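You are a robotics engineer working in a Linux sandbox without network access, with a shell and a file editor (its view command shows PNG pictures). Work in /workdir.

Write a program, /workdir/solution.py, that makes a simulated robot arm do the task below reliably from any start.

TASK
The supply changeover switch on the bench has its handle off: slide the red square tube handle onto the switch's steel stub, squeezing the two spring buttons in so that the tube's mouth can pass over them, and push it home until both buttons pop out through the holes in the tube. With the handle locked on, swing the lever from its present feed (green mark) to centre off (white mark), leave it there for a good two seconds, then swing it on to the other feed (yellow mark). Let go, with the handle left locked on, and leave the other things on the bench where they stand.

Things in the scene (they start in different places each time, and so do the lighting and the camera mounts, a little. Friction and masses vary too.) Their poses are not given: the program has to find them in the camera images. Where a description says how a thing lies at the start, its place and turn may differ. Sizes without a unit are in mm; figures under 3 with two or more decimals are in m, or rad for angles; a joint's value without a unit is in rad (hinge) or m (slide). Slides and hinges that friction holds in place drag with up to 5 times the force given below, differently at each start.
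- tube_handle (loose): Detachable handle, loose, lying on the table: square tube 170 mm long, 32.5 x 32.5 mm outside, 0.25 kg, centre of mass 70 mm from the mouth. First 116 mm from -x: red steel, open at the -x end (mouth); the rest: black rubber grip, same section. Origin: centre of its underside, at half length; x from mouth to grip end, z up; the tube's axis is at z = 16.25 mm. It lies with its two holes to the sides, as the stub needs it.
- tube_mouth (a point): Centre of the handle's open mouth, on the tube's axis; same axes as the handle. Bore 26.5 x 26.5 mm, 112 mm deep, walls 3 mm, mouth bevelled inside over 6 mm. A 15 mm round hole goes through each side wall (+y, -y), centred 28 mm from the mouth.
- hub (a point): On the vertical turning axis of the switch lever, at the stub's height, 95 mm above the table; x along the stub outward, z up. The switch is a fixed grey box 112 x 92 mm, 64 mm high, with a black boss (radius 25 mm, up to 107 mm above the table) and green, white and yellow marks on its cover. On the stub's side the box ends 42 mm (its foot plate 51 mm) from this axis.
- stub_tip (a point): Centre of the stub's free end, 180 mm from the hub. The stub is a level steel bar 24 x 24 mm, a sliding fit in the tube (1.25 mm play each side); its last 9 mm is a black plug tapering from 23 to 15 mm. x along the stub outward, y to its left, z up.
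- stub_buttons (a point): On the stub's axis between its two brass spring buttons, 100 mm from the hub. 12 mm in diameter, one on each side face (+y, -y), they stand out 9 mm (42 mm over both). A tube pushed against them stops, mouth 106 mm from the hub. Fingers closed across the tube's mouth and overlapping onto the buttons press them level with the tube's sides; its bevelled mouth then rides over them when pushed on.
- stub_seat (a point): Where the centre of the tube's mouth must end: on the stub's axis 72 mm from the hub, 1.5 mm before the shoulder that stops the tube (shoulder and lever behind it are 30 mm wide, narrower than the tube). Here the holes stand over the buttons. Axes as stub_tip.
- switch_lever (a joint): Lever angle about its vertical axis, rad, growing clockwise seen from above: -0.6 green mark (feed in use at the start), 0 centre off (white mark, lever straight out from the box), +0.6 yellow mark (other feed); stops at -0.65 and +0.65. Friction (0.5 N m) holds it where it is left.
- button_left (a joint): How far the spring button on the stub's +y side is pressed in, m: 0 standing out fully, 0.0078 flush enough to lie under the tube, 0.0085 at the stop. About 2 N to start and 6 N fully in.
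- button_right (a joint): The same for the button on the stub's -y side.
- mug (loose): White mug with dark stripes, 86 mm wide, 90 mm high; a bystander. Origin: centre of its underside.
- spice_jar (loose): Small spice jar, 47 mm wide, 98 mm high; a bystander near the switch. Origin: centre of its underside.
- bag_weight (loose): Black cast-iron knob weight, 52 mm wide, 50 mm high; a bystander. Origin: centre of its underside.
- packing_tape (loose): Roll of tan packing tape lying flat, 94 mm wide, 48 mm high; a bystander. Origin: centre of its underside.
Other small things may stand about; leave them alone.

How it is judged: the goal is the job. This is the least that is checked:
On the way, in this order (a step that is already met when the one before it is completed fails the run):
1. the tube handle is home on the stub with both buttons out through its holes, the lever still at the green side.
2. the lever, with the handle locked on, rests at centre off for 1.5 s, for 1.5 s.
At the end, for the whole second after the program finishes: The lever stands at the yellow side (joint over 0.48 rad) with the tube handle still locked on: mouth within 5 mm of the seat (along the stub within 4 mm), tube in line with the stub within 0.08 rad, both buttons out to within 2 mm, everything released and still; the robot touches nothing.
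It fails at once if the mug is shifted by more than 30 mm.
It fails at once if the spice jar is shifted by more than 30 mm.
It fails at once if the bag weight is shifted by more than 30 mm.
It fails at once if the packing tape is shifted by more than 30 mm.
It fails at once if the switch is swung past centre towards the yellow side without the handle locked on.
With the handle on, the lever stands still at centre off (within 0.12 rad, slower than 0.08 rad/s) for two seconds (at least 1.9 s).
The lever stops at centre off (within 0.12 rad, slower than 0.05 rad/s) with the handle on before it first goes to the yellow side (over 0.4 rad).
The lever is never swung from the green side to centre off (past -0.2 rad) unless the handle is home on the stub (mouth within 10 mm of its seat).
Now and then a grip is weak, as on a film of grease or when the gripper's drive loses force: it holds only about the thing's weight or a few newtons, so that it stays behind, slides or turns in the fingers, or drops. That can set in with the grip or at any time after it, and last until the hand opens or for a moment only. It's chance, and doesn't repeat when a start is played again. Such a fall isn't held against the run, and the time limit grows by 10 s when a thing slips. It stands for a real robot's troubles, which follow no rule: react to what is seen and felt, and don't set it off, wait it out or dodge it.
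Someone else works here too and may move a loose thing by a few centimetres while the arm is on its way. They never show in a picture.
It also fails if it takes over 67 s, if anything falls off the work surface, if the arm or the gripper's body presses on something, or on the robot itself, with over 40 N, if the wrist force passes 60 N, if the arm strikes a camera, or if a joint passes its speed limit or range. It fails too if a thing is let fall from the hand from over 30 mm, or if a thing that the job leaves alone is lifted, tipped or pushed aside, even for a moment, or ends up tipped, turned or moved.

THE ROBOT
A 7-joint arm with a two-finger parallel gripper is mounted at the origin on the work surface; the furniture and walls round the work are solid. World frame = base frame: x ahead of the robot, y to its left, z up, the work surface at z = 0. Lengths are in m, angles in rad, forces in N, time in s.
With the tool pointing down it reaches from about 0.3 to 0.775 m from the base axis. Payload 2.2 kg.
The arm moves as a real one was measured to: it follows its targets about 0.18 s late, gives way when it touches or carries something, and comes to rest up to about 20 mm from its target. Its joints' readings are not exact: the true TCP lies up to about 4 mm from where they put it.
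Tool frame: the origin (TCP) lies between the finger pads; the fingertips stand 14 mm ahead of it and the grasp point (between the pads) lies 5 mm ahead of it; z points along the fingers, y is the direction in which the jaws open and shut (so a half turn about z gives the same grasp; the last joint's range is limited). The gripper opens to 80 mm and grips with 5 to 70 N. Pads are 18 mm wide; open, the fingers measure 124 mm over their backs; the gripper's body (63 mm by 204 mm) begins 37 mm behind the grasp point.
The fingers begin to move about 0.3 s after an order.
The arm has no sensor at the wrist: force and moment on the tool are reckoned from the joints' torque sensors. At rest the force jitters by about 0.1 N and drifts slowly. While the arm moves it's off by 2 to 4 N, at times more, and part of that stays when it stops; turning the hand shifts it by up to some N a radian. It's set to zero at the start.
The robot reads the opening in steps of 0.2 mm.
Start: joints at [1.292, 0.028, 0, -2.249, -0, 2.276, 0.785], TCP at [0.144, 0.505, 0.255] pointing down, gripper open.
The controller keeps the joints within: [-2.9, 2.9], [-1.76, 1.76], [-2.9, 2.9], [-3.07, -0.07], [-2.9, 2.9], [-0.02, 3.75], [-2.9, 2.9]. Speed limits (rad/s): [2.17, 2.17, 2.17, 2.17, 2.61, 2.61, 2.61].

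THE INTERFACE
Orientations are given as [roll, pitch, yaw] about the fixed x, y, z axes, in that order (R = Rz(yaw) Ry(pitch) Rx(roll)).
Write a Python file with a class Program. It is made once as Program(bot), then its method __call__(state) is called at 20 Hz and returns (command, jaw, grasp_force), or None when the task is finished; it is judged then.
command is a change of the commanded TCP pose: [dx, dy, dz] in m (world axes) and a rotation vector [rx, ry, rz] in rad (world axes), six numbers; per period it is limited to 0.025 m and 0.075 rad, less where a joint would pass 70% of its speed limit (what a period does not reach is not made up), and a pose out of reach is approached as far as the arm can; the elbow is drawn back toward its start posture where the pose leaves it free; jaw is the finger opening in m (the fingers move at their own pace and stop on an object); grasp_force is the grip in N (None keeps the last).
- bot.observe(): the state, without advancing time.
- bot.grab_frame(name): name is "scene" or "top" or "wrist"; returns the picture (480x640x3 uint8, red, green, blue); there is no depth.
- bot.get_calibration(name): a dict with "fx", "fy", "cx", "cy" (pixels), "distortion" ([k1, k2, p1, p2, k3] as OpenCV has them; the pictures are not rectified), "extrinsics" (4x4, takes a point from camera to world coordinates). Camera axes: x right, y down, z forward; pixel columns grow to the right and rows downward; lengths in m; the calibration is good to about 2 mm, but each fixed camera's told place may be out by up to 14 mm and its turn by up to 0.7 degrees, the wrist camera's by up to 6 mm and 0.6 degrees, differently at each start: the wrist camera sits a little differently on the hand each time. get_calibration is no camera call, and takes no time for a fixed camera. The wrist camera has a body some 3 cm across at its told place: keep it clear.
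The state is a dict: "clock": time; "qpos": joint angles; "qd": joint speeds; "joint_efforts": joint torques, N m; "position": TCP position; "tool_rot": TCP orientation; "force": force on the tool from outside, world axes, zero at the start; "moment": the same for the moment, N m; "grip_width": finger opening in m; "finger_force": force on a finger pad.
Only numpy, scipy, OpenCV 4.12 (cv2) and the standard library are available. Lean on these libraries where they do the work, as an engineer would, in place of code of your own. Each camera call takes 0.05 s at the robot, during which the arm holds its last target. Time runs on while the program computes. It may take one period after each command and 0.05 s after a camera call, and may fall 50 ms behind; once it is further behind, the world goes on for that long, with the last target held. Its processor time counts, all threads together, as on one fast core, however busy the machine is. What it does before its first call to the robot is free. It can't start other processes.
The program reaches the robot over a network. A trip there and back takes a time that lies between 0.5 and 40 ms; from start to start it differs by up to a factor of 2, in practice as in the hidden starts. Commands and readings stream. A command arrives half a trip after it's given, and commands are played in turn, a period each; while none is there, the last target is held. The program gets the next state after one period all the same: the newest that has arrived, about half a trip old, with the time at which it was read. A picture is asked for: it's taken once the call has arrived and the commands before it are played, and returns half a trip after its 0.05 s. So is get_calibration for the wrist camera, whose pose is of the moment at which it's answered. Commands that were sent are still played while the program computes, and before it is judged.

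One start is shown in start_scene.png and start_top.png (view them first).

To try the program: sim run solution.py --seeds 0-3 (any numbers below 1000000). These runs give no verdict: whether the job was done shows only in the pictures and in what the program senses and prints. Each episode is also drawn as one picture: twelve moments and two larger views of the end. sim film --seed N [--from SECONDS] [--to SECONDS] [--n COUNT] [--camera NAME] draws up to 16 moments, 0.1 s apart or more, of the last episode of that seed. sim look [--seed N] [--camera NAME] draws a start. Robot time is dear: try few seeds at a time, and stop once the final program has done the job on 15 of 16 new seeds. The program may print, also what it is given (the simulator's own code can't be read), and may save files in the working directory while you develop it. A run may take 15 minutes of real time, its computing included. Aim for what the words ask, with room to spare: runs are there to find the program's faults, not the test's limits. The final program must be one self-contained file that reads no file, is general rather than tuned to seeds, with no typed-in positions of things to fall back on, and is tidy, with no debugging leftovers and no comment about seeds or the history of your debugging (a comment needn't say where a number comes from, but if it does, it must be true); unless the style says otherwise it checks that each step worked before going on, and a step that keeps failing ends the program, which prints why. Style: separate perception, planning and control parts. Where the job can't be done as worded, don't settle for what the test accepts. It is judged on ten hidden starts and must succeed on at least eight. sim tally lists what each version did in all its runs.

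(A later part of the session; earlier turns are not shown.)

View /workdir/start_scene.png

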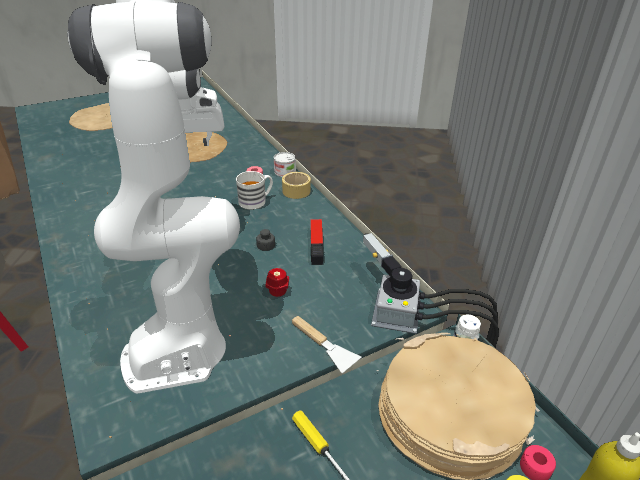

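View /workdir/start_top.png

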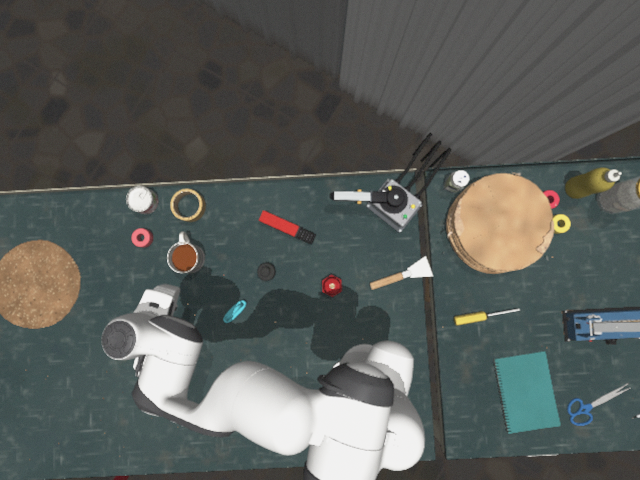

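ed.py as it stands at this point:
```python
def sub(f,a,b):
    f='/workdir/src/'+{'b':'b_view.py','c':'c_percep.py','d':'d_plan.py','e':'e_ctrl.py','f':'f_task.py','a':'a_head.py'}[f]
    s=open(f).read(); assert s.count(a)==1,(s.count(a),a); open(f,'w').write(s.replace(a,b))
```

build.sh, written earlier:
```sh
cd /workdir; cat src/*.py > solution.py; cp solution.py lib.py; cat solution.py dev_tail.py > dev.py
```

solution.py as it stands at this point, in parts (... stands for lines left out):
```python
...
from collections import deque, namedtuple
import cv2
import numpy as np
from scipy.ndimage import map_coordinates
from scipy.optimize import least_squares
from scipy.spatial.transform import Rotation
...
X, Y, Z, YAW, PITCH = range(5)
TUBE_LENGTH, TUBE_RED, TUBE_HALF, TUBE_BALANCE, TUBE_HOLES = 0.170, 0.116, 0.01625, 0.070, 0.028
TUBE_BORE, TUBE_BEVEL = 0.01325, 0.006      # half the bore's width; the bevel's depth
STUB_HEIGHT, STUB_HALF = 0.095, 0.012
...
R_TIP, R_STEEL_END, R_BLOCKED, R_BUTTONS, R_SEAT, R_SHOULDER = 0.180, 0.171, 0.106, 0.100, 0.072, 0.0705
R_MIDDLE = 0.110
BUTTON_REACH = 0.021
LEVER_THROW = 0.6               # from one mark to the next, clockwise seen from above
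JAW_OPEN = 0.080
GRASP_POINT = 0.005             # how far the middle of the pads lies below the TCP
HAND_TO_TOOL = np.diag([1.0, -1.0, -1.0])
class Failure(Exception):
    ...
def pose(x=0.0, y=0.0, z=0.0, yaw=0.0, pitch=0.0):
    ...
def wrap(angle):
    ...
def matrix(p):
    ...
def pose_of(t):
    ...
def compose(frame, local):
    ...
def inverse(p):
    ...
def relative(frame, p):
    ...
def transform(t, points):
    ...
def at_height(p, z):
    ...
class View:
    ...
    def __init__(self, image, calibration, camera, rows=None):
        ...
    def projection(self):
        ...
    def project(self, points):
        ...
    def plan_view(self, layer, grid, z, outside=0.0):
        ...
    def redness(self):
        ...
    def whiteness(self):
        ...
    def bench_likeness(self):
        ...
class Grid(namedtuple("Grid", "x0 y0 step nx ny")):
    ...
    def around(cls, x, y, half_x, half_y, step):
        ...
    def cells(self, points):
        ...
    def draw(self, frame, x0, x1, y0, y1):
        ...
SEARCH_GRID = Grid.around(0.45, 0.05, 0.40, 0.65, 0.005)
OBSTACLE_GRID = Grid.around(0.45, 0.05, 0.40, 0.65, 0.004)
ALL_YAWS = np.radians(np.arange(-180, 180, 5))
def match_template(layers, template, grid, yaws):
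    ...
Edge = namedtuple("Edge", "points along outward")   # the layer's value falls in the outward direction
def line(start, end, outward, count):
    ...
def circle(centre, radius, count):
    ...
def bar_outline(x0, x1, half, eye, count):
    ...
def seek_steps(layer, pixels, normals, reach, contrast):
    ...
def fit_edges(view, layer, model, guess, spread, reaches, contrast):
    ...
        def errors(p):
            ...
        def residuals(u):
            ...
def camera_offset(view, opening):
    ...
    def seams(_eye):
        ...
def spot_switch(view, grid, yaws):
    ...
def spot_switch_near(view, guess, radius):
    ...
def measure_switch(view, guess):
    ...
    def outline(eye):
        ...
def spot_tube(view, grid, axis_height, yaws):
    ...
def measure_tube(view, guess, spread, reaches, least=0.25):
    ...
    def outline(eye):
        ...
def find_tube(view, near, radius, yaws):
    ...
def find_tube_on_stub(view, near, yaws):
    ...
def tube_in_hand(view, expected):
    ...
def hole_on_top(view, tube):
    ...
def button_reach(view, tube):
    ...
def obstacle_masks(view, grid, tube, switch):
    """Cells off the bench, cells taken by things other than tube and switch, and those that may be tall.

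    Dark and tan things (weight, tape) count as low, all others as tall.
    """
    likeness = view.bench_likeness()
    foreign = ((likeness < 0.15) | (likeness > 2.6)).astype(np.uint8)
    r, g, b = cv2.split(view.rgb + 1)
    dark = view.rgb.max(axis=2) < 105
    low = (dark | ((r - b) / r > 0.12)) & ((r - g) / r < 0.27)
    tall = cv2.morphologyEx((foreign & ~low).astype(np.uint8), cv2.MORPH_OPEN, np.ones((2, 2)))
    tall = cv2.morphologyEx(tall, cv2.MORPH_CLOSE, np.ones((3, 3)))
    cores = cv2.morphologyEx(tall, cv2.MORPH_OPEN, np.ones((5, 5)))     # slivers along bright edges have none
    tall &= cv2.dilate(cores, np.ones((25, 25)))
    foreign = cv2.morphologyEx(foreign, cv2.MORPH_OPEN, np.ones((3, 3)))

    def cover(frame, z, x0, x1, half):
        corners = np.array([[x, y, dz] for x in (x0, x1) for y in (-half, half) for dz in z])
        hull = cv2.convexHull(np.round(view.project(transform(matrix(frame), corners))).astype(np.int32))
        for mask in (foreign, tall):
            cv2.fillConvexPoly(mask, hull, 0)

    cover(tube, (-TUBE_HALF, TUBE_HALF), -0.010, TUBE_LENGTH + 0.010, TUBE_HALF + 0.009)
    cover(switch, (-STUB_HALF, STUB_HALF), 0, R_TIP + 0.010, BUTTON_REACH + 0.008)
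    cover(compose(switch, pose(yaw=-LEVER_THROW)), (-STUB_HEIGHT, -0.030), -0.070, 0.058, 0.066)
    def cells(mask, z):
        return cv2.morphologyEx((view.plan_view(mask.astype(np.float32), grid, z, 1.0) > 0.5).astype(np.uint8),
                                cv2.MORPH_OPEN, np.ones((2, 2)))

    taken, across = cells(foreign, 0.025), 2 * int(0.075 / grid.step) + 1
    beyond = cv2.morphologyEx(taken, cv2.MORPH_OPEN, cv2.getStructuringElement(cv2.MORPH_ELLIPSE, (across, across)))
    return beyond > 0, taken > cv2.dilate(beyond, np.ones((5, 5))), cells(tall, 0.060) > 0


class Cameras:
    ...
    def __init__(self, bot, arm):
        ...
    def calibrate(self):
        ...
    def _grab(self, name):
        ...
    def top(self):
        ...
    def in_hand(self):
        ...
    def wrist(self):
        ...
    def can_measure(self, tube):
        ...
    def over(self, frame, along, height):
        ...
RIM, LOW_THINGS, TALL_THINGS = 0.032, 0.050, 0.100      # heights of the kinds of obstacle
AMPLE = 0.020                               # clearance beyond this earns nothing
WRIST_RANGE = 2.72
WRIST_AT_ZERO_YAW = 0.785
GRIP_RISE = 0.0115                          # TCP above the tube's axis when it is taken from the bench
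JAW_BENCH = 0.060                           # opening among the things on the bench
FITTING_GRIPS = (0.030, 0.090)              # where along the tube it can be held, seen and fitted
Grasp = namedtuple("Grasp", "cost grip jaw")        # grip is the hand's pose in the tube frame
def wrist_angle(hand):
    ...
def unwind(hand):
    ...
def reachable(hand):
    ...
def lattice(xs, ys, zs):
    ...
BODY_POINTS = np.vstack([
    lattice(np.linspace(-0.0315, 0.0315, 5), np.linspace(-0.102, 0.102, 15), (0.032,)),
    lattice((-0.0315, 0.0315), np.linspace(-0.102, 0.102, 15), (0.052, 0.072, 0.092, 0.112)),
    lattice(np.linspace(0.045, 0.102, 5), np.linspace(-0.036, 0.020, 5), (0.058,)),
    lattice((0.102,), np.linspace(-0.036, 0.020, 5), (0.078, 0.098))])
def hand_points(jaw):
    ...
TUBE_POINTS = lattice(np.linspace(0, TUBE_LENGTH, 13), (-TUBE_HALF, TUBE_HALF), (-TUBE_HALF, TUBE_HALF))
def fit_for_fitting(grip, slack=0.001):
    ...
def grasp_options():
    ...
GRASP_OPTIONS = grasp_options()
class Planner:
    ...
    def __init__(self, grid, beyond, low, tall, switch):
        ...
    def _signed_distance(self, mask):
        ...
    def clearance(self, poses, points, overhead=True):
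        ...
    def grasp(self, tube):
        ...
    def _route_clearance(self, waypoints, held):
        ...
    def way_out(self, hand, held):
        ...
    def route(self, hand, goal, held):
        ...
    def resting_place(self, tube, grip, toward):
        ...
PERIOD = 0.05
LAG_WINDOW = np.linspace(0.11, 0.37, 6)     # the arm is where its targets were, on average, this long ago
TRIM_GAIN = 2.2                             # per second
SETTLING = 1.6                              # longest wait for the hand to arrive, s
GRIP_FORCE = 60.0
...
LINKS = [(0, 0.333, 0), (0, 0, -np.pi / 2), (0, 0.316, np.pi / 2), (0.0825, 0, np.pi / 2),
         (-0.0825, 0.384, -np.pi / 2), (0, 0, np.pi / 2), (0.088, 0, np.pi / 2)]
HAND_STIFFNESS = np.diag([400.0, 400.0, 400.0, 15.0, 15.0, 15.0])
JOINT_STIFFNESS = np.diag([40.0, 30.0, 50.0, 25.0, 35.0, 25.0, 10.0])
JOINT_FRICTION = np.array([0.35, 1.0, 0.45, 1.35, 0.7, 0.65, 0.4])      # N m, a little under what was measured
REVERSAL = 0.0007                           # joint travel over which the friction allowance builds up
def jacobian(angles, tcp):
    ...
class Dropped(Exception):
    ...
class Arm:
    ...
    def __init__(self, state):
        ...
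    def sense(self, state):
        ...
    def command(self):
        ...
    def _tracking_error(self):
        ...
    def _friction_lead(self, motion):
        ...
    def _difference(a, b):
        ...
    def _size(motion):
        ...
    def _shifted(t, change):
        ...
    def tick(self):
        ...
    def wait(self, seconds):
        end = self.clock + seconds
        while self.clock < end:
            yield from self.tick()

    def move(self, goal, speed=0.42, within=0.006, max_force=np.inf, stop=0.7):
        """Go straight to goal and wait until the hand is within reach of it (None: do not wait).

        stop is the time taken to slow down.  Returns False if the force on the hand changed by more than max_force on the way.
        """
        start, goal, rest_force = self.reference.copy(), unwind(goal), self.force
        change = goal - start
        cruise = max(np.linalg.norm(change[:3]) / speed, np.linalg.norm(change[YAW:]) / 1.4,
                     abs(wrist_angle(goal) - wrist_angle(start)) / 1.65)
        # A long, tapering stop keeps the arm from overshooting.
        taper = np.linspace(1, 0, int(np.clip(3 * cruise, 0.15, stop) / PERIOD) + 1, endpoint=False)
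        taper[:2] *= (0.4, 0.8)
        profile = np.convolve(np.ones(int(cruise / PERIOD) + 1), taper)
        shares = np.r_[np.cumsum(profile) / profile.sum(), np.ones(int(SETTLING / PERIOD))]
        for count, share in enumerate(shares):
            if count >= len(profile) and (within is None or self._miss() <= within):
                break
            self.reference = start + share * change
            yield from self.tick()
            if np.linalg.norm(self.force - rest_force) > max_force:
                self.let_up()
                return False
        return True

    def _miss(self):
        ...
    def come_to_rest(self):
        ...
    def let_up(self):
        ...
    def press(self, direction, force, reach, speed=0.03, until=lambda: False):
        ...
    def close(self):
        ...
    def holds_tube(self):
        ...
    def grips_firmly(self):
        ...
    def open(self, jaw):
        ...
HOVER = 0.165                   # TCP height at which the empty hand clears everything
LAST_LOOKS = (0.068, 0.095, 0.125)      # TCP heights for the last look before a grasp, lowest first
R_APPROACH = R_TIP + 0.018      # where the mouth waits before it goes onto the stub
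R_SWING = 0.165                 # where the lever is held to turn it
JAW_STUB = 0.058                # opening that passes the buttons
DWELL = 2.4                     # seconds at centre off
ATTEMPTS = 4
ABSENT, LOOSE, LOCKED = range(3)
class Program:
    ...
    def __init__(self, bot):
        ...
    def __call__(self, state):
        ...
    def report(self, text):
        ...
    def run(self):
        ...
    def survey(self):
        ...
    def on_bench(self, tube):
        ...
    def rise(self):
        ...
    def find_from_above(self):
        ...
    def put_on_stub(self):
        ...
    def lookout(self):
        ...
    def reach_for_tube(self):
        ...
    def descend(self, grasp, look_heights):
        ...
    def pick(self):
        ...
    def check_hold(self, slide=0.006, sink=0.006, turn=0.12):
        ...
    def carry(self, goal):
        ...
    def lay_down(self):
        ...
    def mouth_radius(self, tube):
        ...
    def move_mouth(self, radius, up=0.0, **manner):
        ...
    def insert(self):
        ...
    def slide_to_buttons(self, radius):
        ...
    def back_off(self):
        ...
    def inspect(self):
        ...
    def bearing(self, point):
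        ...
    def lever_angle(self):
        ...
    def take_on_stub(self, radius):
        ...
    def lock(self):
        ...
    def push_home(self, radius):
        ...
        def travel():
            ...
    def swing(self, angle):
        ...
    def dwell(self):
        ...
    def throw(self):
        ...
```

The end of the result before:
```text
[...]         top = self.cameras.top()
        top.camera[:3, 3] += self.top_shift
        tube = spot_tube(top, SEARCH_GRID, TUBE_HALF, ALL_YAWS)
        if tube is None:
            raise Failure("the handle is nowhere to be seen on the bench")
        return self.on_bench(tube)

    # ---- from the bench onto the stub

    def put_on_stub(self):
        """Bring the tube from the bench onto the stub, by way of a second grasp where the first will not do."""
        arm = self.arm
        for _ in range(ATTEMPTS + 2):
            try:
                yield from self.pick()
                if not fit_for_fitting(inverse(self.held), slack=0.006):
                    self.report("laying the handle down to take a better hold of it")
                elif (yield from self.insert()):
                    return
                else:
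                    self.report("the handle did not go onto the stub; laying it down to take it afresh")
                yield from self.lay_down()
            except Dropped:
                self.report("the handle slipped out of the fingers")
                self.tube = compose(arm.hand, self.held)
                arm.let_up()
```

```bash
cd /workdir && python3 - <<'E'
from ed import sub
sub('e','''        stop is the time taken to slow down.  Returns False if the force on the hand changed by more than max_force on the way.
''','''        stop is the time taken to slow down.  Returns False if the force on the hand changed by more
        than max_force on the way.
''')
sub('c','''-0.070, 0.058, 0.066)
    def cells''','''-0.070, 0.058, 0.066)

    def cells''')
E
sh build.sh; awk 'length>120' solution.py; python3 -m pyflakes solution.py
for w in $(grep -oE '^[A-Z_, ]+ =' solution.py | tr -d ',=' ); do c=$(grep -cw $w solution.py); [ $c -lt 2 ] && echo unused $w; done
for w in $(grep -oP 'def \K\w+' solution.py); do c=$(grep -cw $w solution.py); [ $c -lt 2 ] && echo unused $w; done
md5sum solution.py; nproc
for s in 2000 2001 2002 2003 2004 2005 2006 2007; do sim run solution.py --seeds $s > o$s.txt 2>&1 & done; wait; cat o200[0-7].txt
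```

```text
unused __call__
40b1332ccd706ec588d49dcdeecdb14a  solution.py
4
seed 2000: ran (38.48 s, 0.88 s of it while the program computed)
  peaks (forces smoothed over 0.04 s; joint_speed as a share of its limit): {'wrist_N': 10.5, 'joint_speed': 0.53}; upsets: ['tube_handle was moved 18 mm at 1.8 s']
  printed:
     25.9 s  mouth 72.3 mm from the hub, lever at -0.61 rad, brass out to 21.5 and 21.5 mm
     33.1 s  rested at centre off (-0.00 rad)
     37.2 s  mouth 73.4 mm from the hub, lever at +0.58 rad, brass out to 20.5 and 22.3 mm
     37.2 s  done: lever at the yellow mark, handle locked on
seed 2000 drawn, picture: /workdir/pics/film_55_2000.png
1 run
seed 2001: ran (51.16 s, 1.31 s of it while the program computed)
  peaks (forces smoothed over 0.04 s; joint_speed as a share of its limit): {'wrist_N': 11.14, 'joint_speed': 0.52}
  printed:
     10.3 s  the fingers have no good hold of the handle
     14.7 s  laying the handle down to take a better hold of it
     38.6 s  mouth 73.2 mm from the hub, lever at -0.60 rad, brass out to 21.5 and 21.0 mm
     45.8 s  rested at centre off (-0.01 rad)
     49.9 s  mouth 73.9 mm from the hub, lever at +0.59 rad, brass out to 21.3 and 21.5 mm
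     49.9 s  done: lever at the yellow mark, handle locked on
seed 2001 drawn, picture: /workdir/pics/film_51_2001.png
1 run
seed 2002: ran (35.18 s, 0.87 s of it while the program computed)
  peaks (forces smoothed over 0.04 s; joint_speed as a share of its limit): {'wrist_N': 10.55, 'joint_speed': 0.46}
  printed:
     22.3 s  mouth 73.0 mm from the hub, lever at -0.60 rad, brass out to 21.5 and 21.5 mm
     29.8 s  rested at centre off (-0.00 rad)
     33.9 s  mouth 74.4 mm from the hub, lever at +0.59 rad, brass out to 20.5 and 22.0 mm
     33.9 s  done: lever at the yellow mark, handle locked on
seed 2002 drawn, picture: /workdir/pics/film_50_2002.png
1 run
seed 2003: ran (52.85 s, 1.2 s of it while the program computed)
  peaks (forces smoothed over 0.04 s; joint_speed as a share of its limit): {'wrist_N': 10.62, 'joint_speed': 0.53}
  printed:
     10.4 s  laying the handle down to take a better hold of it
     22.1 s  the fingers have no good hold of the handle
     39.9 s  mouth 72.6 mm from the hub, lever at -0.61 rad, brass out to 20.8 and 21.8 mm
     47.5 s  rested at centre off (-0.00 rad)
     51.5 s  mouth 74.3 mm from the hub, lever at +0.58 rad, brass out to 20.8 and 21.8 mm
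     51.5 s  done: lever at the yellow mark, handle locked on
seed 2003 drawn, picture: /workdir/pics/film_52_2003.png
1 run
seed 2004: ran (35.98 s, 0.91 s of it while the program computed)
  peaks (forces smoothed over 0.04 s; joint_speed as a share of its limit): {'wrist_N': 10.7, 'joint_speed': 0.44}; upsets: ['tube_handle was moved 35 mm at 5.3 s']
  printed:
     23.3 s  mouth 72.7 mm from the hub, lever at -0.61 rad, brass out to 21.3 and 21.5 mm
     30.6 s  rested at centre off (-0.00 rad)
     34.7 s  mouth 74.3 mm from the hub, lever at +0.59 rad, brass out to 20.5 and 21.8 mm
     34.7 s  done: lever at the yellow mark, handle locked on
seed 2004 drawn, picture: /workdir/pics/film_54_2004.png
1 run
seed 2005: ran (43.27 s, 0.96 s of it while the program computed)
  peaks (forces smoothed over 0.04 s; joint_speed as a share of its limit): {'wrist_N': 11.59, 'joint_speed': 0.46}; upsets: ['tube_handle was moved 27 mm at 5.9 s']
  printed:
     11.6 s  the fingers have no good hold of the handle
     30.7 s  mouth 72.5 mm from the hub, lever at -0.61 rad, brass out to 21.3 and 21.3 mm
     37.9 s  rested at centre off (-0.00 rad)
     42.0 s  mouth 74.1 mm from the hub, lever at +0.59 rad, brass out to 20.5 and 22.0 mm
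     42.0 s  done: lever at the yellow mark, handle locked on
seed 2005 drawn, picture: /workdir/pics/film_57_2005.png
1 run
seed 2006: ran (2.11 s, 0.69 s of it while the program computed)
  peaks (forces smoothed over 0.04 s; joint_speed as a share of its limit): {'wrist_N': 0.03, 'joint_speed': 0.0}
  printed:
      0.1 s  giving up: the switch is not where it was first seen
1 run
seed 2007: ran (35.03 s, 0.98 s of it while the program computed)
  peaks (forces smoothed over 0.04 s; joint_speed as a share of its limit): {'wrist_N': 9.68, 'joint_speed': 0.43}; upsets: ['tube_handle was moved 34 mm at 5.2 s']
  printed:
     22.4 s  mouth 72.6 mm from the hub, lever at -0.61 rad, brass out to 20.8 and 21.8 mm
     29.7 s  rested at centre off (-0.00 rad)
     33.7 s  mouth 73.8 mm from the hub, lever at +0.59 rad, brass out to 20.3 and 22.3 mm
     33.7 s  done: lever at the yellow mark, handle locked on
seed 2007 drawn, picture: /workdir/pics/film_56_2007.png
1 run
```

```bash
cd /workdir && sim look --seed 2006 --camera top; ls; cat a9.py | head -30; sim run dev.py --seeds 2006
```

```text
picture: /workdir/pics/look_209.png
a1.py
a10.py
a11.py
a12.py
a2.py
a3.py
a4.py
a5.py
a6.py
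a7.py
a8.py
a9.py
build.sh
by.py
d
dev.py
dev_tail.py
ed.py
f1.py
f2.py
f3.py
f4.py
fr.py
id.py
lib.py
m.png
m0.png
m1.png
m2.png
ma.png
mb.png
o.txt
o1.txt
o1000.txt
o1004.txt
o1006.txt
o1007.txt
o11.txt
o110.txt
o117.txt
o2.txt
o20.txt
o2000.txt
o2001.txt
o2002.txt
o2003.txt
o2004.txt
o2005.txt
o2006.txt
o2007.txt
o206.txt
o23.txt
o25.txt
o3.txt
o4.txt
o46.txt
o86.txt
o92.txt
old
p0.py
p1.py
pics
solution.py
src
st.py
start_scene.png
start_top.png
stress.py
tl.py
top
v1.txt
wr
from lib import *
import pickle,time,os
np.set_printoptions(precision=3,suppress=True,linewidth=200)
c=pickle.load(open('d/s0_0.pkl','rb'))['top'][1]
G=Grid.around(.45,.05,.4,.65,.004); rng=np.random.default_rng(0)
C=pickle.load(open('d/cache.pkl','rb')) if os.path.exists('d/cache.pkl') else {}
R=[]
for i in range(120):
    v=View(cv2.imread(f'top/{i}.png')[...,::-1].copy(),c,c['extrinsics'])
    if i not in C:
        sw=spot_switch_near(v,spot_switch(v,SEARCH_GRID,ALL_YAWS),.012); C[i]=sw,spot_tube(v,SEARCH_GRID,TUBE_HALF,ALL_YAWS)
    sw,tb=C[i]; P=Planner(G,*obstacle_masks(v,G,tb,sw),sw)
    for j in range(4):
        a=rng.uniform(0,6.28); t=tb+(j>0)*pose(.025*np.cos(a),.025*np.sin(a),0,rng.normal()*.15)
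        if j and P.clearance([t],TUBE_POINTS,False)<.005: continue
        try: t0=time.time();g=P.grasp(t);dt=time.time()-t0; cl=P.clearance([compose(t,g.grip)],hand_points(g.jaw)); R.append((j,cl,not fit_for_fitting(g.grip)))
        except Failure as e: print(i,j,e); R.append((j,-1,1)); continue
        if cl<.008 or False: print(i,j,g.grip,round(cl*1e3,1),round(dt,2))
pickle.dump(C,open('d/cache.pkl','wb'));R=np.array(R);print(len(R),R[:,2].mean(),(R[:,1]<.008).mean())
seed 2006: ran (2.22 s, 0.72 s of it while the program computed)
  peaks (forces smoothed over 0.04 s; joint_speed as a share of its limit): {'wrist_N': 0.03, 'joint_speed': 0.0}
  printed:
      0.1 s  giving up: the switch is not where it was first seen
    key 14775 mount [ 81.5 -15.8  78.7] bench_z 0.0 shift [0. 0. 0.]
1 run
```

View /workdir/pics/look_209.png

```bash
cd /workdir && cat dev_tail.py; ls top | wc -l; cat stress.py
```

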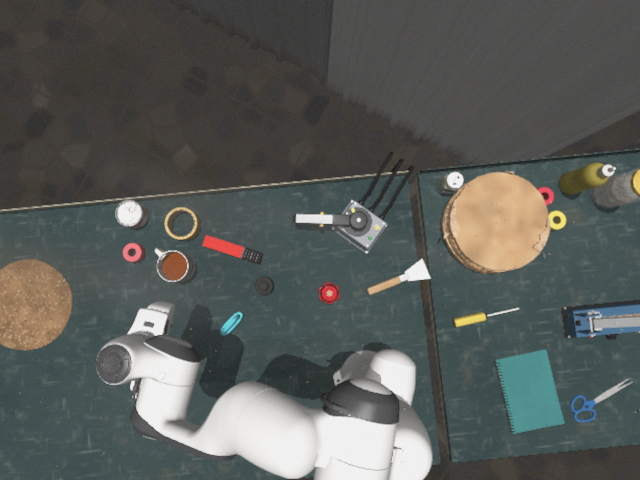

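```text

import pickle, os, traceback
_P=Program
CALLS=[];_depth=[0]
def _rec(f):
    def g(view,*a,**k):
        import copy
        a0=copy.deepcopy(a);_depth[0]+=1
        r=f(view,*a,**k);_depth[0]-=1
        if _depth[0]==0: CALLS.append((f.__name__,view.rgb.astype(np.uint8),view.k,view.camera.copy(),a0,k,copy.deepcopy(r)))
        return r
    return g
for _n in 'camera_offset spot_switch measure_switch spot_tube measure_tube find_tube find_tube_on_stub tube_in_hand hole_on_top button_reach'.split(): globals()[_n]=_rec(globals()[_n])
class _Bot:
    def __init__(s,b): s.b=b; s.fr=[]
    def observe(s): return s.b.observe()
    def get_calibration(s,n): return s.b.get_calibration(n)
    def grab_frame(s,n):
        im=s.b.grab_frame(n); s.fr.append((n,im,s.b.observe())); return im
class Program(_P):
    def __init__(s,bot):
        s.b=_Bot(bot); s.log=[]; s.msgs=[]; super().__init__(s.b)
    def report(s,t): s.msgs.append((s.arm.clock,t)); super().report(t)
    def where(s):
        g=s.steps; n=[]
        while g is not None and hasattr(g,'gi_code'): n.append(g.gi_code.co_name); g=g.gi_yieldfrom
        return '/'.join(n[1:-1])
    def __call__(s,st):
        try: r=super().__call__(st)
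        except Exception: traceback.print_exc(); print(traceback.format_exc()); r=None
        a=s.arm
        s.log.append(dict(st=st,ref=a.reference.copy(),hand=a.hand.copy(),trim=a._trim.copy(),where=s.where(),switch=None if s.switch is None else s.switch.copy(),held=s.held,tube=s.tube))
        if r is None or (st['clock']>66 and not hasattr(s,'dumped')):
            s.dumped=1
            if r is None: s.b.grab_frame('top')
            key='%.0f'%(s.cameras.mount[0,3]*1e7%1e5)
            print('key',key,'mount',(s.cameras.mount[:3,3]*1e3).round(1),'bench_z %.1f'%(s.bench_z*1e3),'shift',(s.top_shift*1e3).round(0))
            pickle.dump(dict(log=s.log,fr=s.b.fr,lens=s.cameras.lens,mount=s.cameras.mount,msgs=s.msgs,calls=[c if not isinstance(c[4][0] if c[4] else 0,Grid) else (*c[:4],(tuple(c[4][0]),)+c[4][1:],*c[5:]) for c in CALLS]),open(f'/workdir/d/r{key}.pkl','wb'))
        return r
120
import lib,pickle,glob,collections,sys
from lib import *
np.set_printoptions(precision=1,suppress=True,linewidth=220)
rng=np.random.default_rng(0)
def bloom(a,k,s=18): return a+k*cv2.GaussianBlur(np.maximum(a-170,0),(0,0),s)
A=dict(none=lambda a:a,bloom=lambda a:bloom(a,.9),wide=lambda a:bloom(a,1.2,45),bright=lambda a:bloom(a*1.3,.3),dim=lambda a:a*.65,warm=lambda a:a*[1.07,1,.9],cool=lambda a:a*[.92,1,1.1],
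 noise=lambda a:a+rng.normal(0,5,a.shape),blur=lambda a:cv2.GaussianBlur(a,(0,0),1.3),haze=lambda a:a*.85+30)
bad=collections.Counter();n=0
for f in glob.glob('d/r*.pkl'):
  for name,rgb,k,cam,a,kw,r in pickle.load(open(f,'rb'))['calls']:
    if name.startswith('spot'): a=(Grid(*a[0]),)+a[1:]
    n+=1
    for an,g in A.items():
        v=View.__new__(View);v.k=k;v.camera=cam;v.rgb=np.clip(g(rgb.astype(np.float32)),0,255).round().astype(np.float32)
        o=getattr(lib,name)(v,*a,**kw)
        if (o is None)!=(r is None): e='None' if o is None else 'found'
        elif o is None: continue
        elif name=='hole_on_top': e='hole' if o!=r else None
        elif name=='button_reach':
            ok=lambda b:b.min()>.01825 and b.sum()>.040
            e=(o*1e3,r*1e3) if ok(o)!=ok(r) else None
        else:
            d=o-r
            if len(d)>3: d[3:]=wrap(d[3:])*.1
            e=d*1e3 if np.abs(d).max()>(.012 if name.startswith('spot') else .002) else None
        if e is not None: print(f,name,rgb.shape[0],an,e);bad[name,an]+=1
print(n,bad)
```

```bash
cd /workdir && cat > b1.py <<'E'
import lib,pickle
from lib import *
np.set_printoptions(precision=3,suppress=True)
D=pickle.load(open('d/r14775.pkl','rb'))
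for c in D['calls']: print(c[0],c[-1])
name,rgb,k,cam,a,kw,r=D['calls'][0]
v=View.__new__(View);v.k=k;v.camera=cam;v.rgb=rgb.astype(np.float32)
mt=lib.match_template
def m(*a):
    o=mt(*a);print('   ',o);return o
lib.match_template=m
r=spot_switch(v,SEARCH_GRID,ALL_YAWS);print(v.project(np.array([r[:3],compose(r,pose(.18))[:3]])))
try: spot_switch_near(v,r,.012)
except Failure as e: print(e)
print(np.median(v.whiteness()))
E
python3 b1.py
```

```text
spot_switch [ 0.007  0.565  0.095 -0.96  -0.   ]
spot_tube [ 0.42   0.455  0.016 -1.92  -0.   ]
spot_switch None
    (array([ 0.07 ,  0.475,  0.   , -0.96 ,  0.   ]), 1.0074902915080126)
[[157.435 393.895]
 [212.651 352.685]]
    (array([ 0.166,  0.395,  0.   , -0.934,  0.   ]), 0.5949442799613482)
the switch is not where it was first seen
0.2784314
```

```bash
cd /workdir && cat > b2.py <<'E'
import lib,pickle,glob,os,sys
from lib import *
np.set_printoptions(precision=2,suppress=True,linewidth=200)
c=pickle.load(open('d/s0_0.pkl','rb'))['top'][1]
C=pickle.load(open('d/cache.pkl','rb'))
V=[]
for i in range(120):
    V.append((i,View(cv2.imread(f'top/{i}.png')[...,::-1].copy(),c,c['extrinsics'])))
for f in sorted(glob.glob('d/r*.pkl')):
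    name,rgb,k,cam,a,kw,r=pickle.load(open(f,'rb'))['calls'][0]
    v=View.__new__(View);v.k=k;v.camera=cam;v.rgb=rgb.astype(np.float32);V.append((f,v))
pickle.dump([(n,v.rgb.astype(np.uint8),v.k,v.camera) for n,v in V],open('d/tops.pkl','wb'))
print(len(V))
E
python3 b2.py
cat > b3.py <<'E'
import lib,pickle,sys
from lib import *
from multiprocessing import Pool
np.set_printoptions(precision=2,suppress=True,linewidth=200)
T=pickle.load(open('d/tops.pkl','rb'))
def maps(layers,template,grid,yaws):
    radius = max(np.hypot(max(abs(x0), abs(x1)), max(abs(y0), abs(y1))) for _, _, x0, x1, y0, y1 in template)
    half = int(radius / grid.step) + 1
    stencil = Grid(-half * grid.step, -half * grid.step, grid.step, 2 * half + 1, 2 * half + 1)
    kernels = np.zeros((len(layers), stencil.ny, stencil.nx), np.float32)
    for layer, weight, *rectangle in template:
        cover = stencil.draw(pose(), *rectangle); kernels[layer] += weight * cover / cover.sum()
    S=np.array([sum(cv2.filter2D(layer, -1, cv2.warpAffine(kernel, cv2.getRotationMatrix2D((half, half), -np.degrees(yaw), 1), kernel.shape),borderType=cv2.BORDER_CONSTANT) for layer, kernel in zip(layers, kernels)) for yaw in yaws])
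    M=S.max(0);Y=S.argmax(0);out=[]
    for j in range(3):
        r,c=np.unravel_index(M.argmax(),M.shape);out.append((M[r,c],grid.x0+c*grid.step,grid.y0+r*grid.step,yaws[Y[r,c]]));cv2.circle(M,(int(c),int(r)),16,-9,-1)
    R.append(np.array(out));return pose(*out[0][1:3],0,out[0][3]),out[0][0]
lib.match_template=maps
R=[]
def go(t):
    n,rgb,k,cam=t;R.clear()
    v=View.__new__(View);v.k=k;v.camera=cam;v.rgb=rgb.astype(np.float32)
    spot_switch(v,SEARCH_GRID,ALL_YAWS);spot_tube(v,SEARCH_GRID,TUBE_HALF,ALL_YAWS)
    return n,R[0],R[1]
with Pool(4) as p: O=p.map(go,T)
for j,nm in ((1,'switch'),(2,'tube')):
    print(nm,'best pct',np.percentile([o[j][0,0] for o in O],[0,5,50,100]),'second',np.percentile([o[j][1,0] for o in O],[0,50,95,100]))
    for o in sorted(O,key=lambda o:o[j][0,0]-o[j][1,0])[:10]: print(o[0],o[j][0],o[j][1])
E
python3 b3.py
```

```text
128
switch best pct [1.01 1.23 1.4  1.64] second [0.85 0.95 1.02 1.04]
d/r14775.pkl [ 1.01  0.07  0.47 -0.96] [1.   0.46 0.12 1.48]
78 [1.09 0.43 0.19 1.66] [ 0.91  0.48  0.67 -3.14]
95 [1.1  0.49 0.09 1.48] [ 0.92  0.07  0.49 -0.87]
13 [1.1  0.48 0.12 1.57] [ 0.87  0.08  0.47 -0.7 ]
41 [1.27 0.42 0.19 1.57] [ 1.03  0.07  0.48 -0.96]
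119 [1.17 0.51 0.12 1.4 ] [ 0.93  0.07  0.49 -0.96]
64 [1.23 0.45 0.12 1.4 ] [0.98 0.47 0.65 2.88]
109 [1.17 0.47 0.2  1.4 ] [ 0.91  0.48  0.67 -3.14]
98 [1.23 0.47 0.12 1.31] [0.91 0.46 0.66 2.88]
31 [1.28 0.47 0.2  1.57] [ 0.97  0.16 -0.56  1.57]
tube best pct [1.03 1.18 1.25 1.32] second [0.53 0.68 0.78 0.82]
32 [ 1.11  0.38  0.31 -0.26] [0.79 0.49 0.55 0.  ]
110 [ 1.05  0.42  0.19 -3.14] [0.71 0.51 0.19 0.  ]
92 [ 1.19  0.52  0.21 -1.57] [ 0.82  0.5   0.51 -0.09]
16 [1.19 0.48 0.29 2.01] [0.75 0.51 0.48 0.  ]
0 [1.24 0.45 0.2  2.27] [ 0.79  0.49  0.53 -0.09]
25 [ 1.24  0.48  0.28 -2.53] [ 0.79  0.53 -0.49  0.44]
108 [ 1.23  0.47  0.24 -2.18] [ 0.77  0.52  0.49 -0.09]
117 [1.03 0.43 0.21 3.05] [ 0.55  0.53 -0.53  0.26]
68 [1.2  0.38 0.28 1.83] [ 0.72  0.51 -0.49  0.44]
66 [ 1.28  0.47  0.38 -1.75] [0.8  0.49 0.55 0.  ]
```

```bash
cd /workdir && cat > b4.py <<'E'
import lib,pickle,sys
from lib import *
T={n:t for n,*t in pickle.load(open('d/tops.pkl','rb'))}
rows=[]
for n,ps in (('d/r14775.pkl',[(.46,.12,1.48),(.07,.47,-.96)]),(78,[(.43,.19,1.66),(.48,.67,-3.14)]),(95,[(.49,.09,1.48),(.07,.49,-.87)]),(31,[(.47,.2,1.57),(.16,-.56,1.57)])):
    rgb,k,cam=T[n];v=View.__new__(View);v.k=k;v.camera=cam;v.rgb=rgb.astype(np.float32)
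    row=[]
    for x,y,yaw in ps:
        a,b=np.meshgrid(np.arange(-.22,.14,.001),np.arange(-.11,.11,.001))
        px=v.project(transform(matrix(pose(x,y,.107,yaw)),np.c_[a.ravel(),-b.ravel(),0*a.ravel()])).astype(np.float32).reshape(*a.shape,2)
        row.append(cv2.remap(rgb,px[...,0],px[...,1],cv2.INTER_CUBIC)[...,::-1])
        row.append(cv2.cvtColor((cv2.remap(np.clip(v.bench_likeness()*2,0,1),px[...,0],px[...,1],cv2.INTER_LINEAR)*255).astype(np.uint8),cv2.COLOR_GRAY2BGR))
    rows.append(np.hstack(row))
cv2.imwrite('m.png',np.vstack(rows))
E
python3 b4.py
```

View /workdir/m.png

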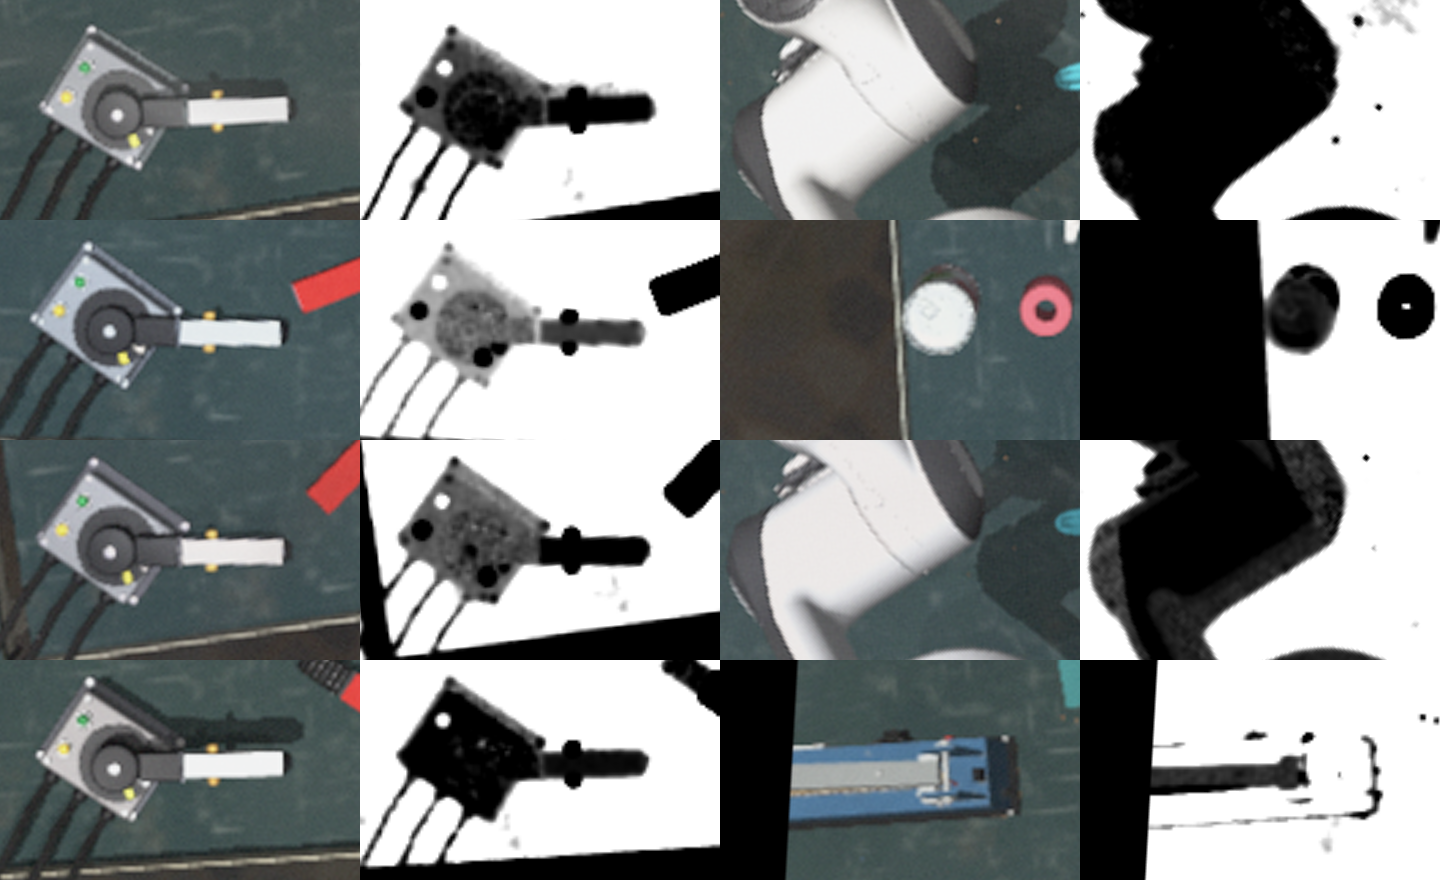

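```bash
cd /workdir && cp solution.py old/sol_2000.py && cat > b5.py <<'E'
import re,sys
src=open('b3.py').read().split("def go(t)")[0]
exec(src)
def spot(view,grid,yaws,mode):
    white = view.whiteness()
    top,ref,lev,cover=mode
    light = np.clip((white / np.median(white) - 1)/ref, -0.5/ref, 1)
    bench = np.clip(view.bench_likeness() * 2, 0, 1)
    layers = [view.plan_view(layer, grid, STUB_HEIGHT + STUB_HALF) for layer in (light, bench)]
    n=2*int(0.021/grid.step)+1
    bars=cv2.morphologyEx(np.maximum(layers[0],0),cv2.MORPH_TOPHAT,cv2.getStructuringElement(cv2.MORPH_ELLIPSE,(n,n)))
    layers.append(bars)
    template = [(2 if top else 0, 1.0, R_SHOULDER, R_STEEL_END, -STUB_HALF, STUB_HALF),
                (0, -0.4, 0.115, 0.185, 0.015, 0.030), (0, -0.4, 0.115, 0.185, -0.030, -0.015),
                (0, -lev, 0.010, 0.066, -0.014, 0.014), (0, -0.2, 0.173, 0.190, -0.012, 0.012),
                (1, -0.4, -0.035, 0.035, -0.035, 0.035), (1, 0.2, 0.115, 0.185, 0.018, 0.032),
                (1, 0.2, 0.115, 0.185, -0.032, -0.018)]
    if cover: template+=[(0,cover,-0.062,-0.042,-0.005,0.025)]
    centred = [(layer, weight, x0 - R_MIDDLE, x1 - R_MIDDLE, y0, y1) for layer, weight, x0, x1, y0, y1 in template]
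    maps(layers, centred, grid, yaws)
def go(t):
    n,rgb,k,cam=t;R.clear()
    v=View.__new__(View);v.k=k;v.camera=cam;v.rgb=rgb.astype(np.float32)
    spot(v,SEARCH_GRID,ALL_YAWS,MODE)
    return n,R[0]
for MODE in [(1,1,.6,0),(1,1.5,.6,0),(1,1,.6,.4),(1,1.5,.6,.5),(1,1.5,.4,.5)]:
    with Pool(4) as p: O=p.map(go,T)
    print(MODE,'best pct',np.percentile([o[1][0,0] for o in O],[0,5,50,100]),'second',np.percentile([o[1][1,0] for o in O],[0,50,95,100]))
    for o in sorted(O,key=lambda o:o[1][0,0]-o[1][1,0])[:3]: print('   ',o[0],o[1][0],o[1][1])
E
python3 b5.py
```

```text
(1, 1, 0.6, 0) best pct [1.   1.23 1.4  1.64] second [0.68 0.88 0.99 1.02]
    d/r14775.pkl [1.   0.46 0.12 1.48] [0.81 0.11 0.42 0.52]
    78 [1.09 0.43 0.19 1.66] [0.84 0.12 0.46 0.35]
    41 [1.22 0.42 0.19 1.57] [0.96 0.12 0.44 0.61]
(1, 1.5, 0.6, 0) best pct [1.07 1.19 1.33 1.5 ] second [0.59 0.74 0.83 0.87]
    78 [1.08 0.43 0.19 1.66] [ 0.72  0.14 -0.57  1.57]
    94 [1.1  0.48 0.14 1.48] [ 0.73  0.54  0.43 -2.44]
    d/r14775.pkl [1.07 0.46 0.12 1.48] [0.67 0.11 0.42 0.44]
(1, 1, 0.6, 0.4) best pct [1.37 1.57 1.75 1.94] second [0.93 1.16 1.31 1.36]
    d/r14775.pkl [1.37 0.46 0.12 1.48] [ 1.11  0.12  0.42 -1.48]
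    109 [1.55 0.47 0.2  1.4 ] [ 1.23  0.14  0.42 -1.05]
    110 [1.5  0.43 0.18 1.57] [ 1.17  0.4   0.   -1.66]
(1, 1.5, 0.6, 0.5) best pct [1.38 1.52 1.7  1.87] second [0.91 1.1  1.22 1.27]
    110 [1.39 0.43 0.18 1.57] [ 1.13  0.15  0.42 -1.05]
    106 [1.38 0.44 0.14 1.4 ] [ 1.06  0.15  0.44 -1.13]
    d/r14775.pkl [1.5  0.46 0.12 1.48] [ 1.1   0.16  0.4  -0.96]
(1, 1.5, 0.4, 0.5) best pct [1.34 1.52 1.69 1.85] second [0.91 1.08 1.2  1.28]
    110 [1.37 0.43 0.18 1.57] [ 1.11  0.15  0.42 -1.05]
    106 [1.34 0.44 0.14 1.4 ] [1.05 0.21 0.65 0.44]
    94 [1.44 0.48 0.14 1.48] [1.09 0.23 0.6  0.52]
```

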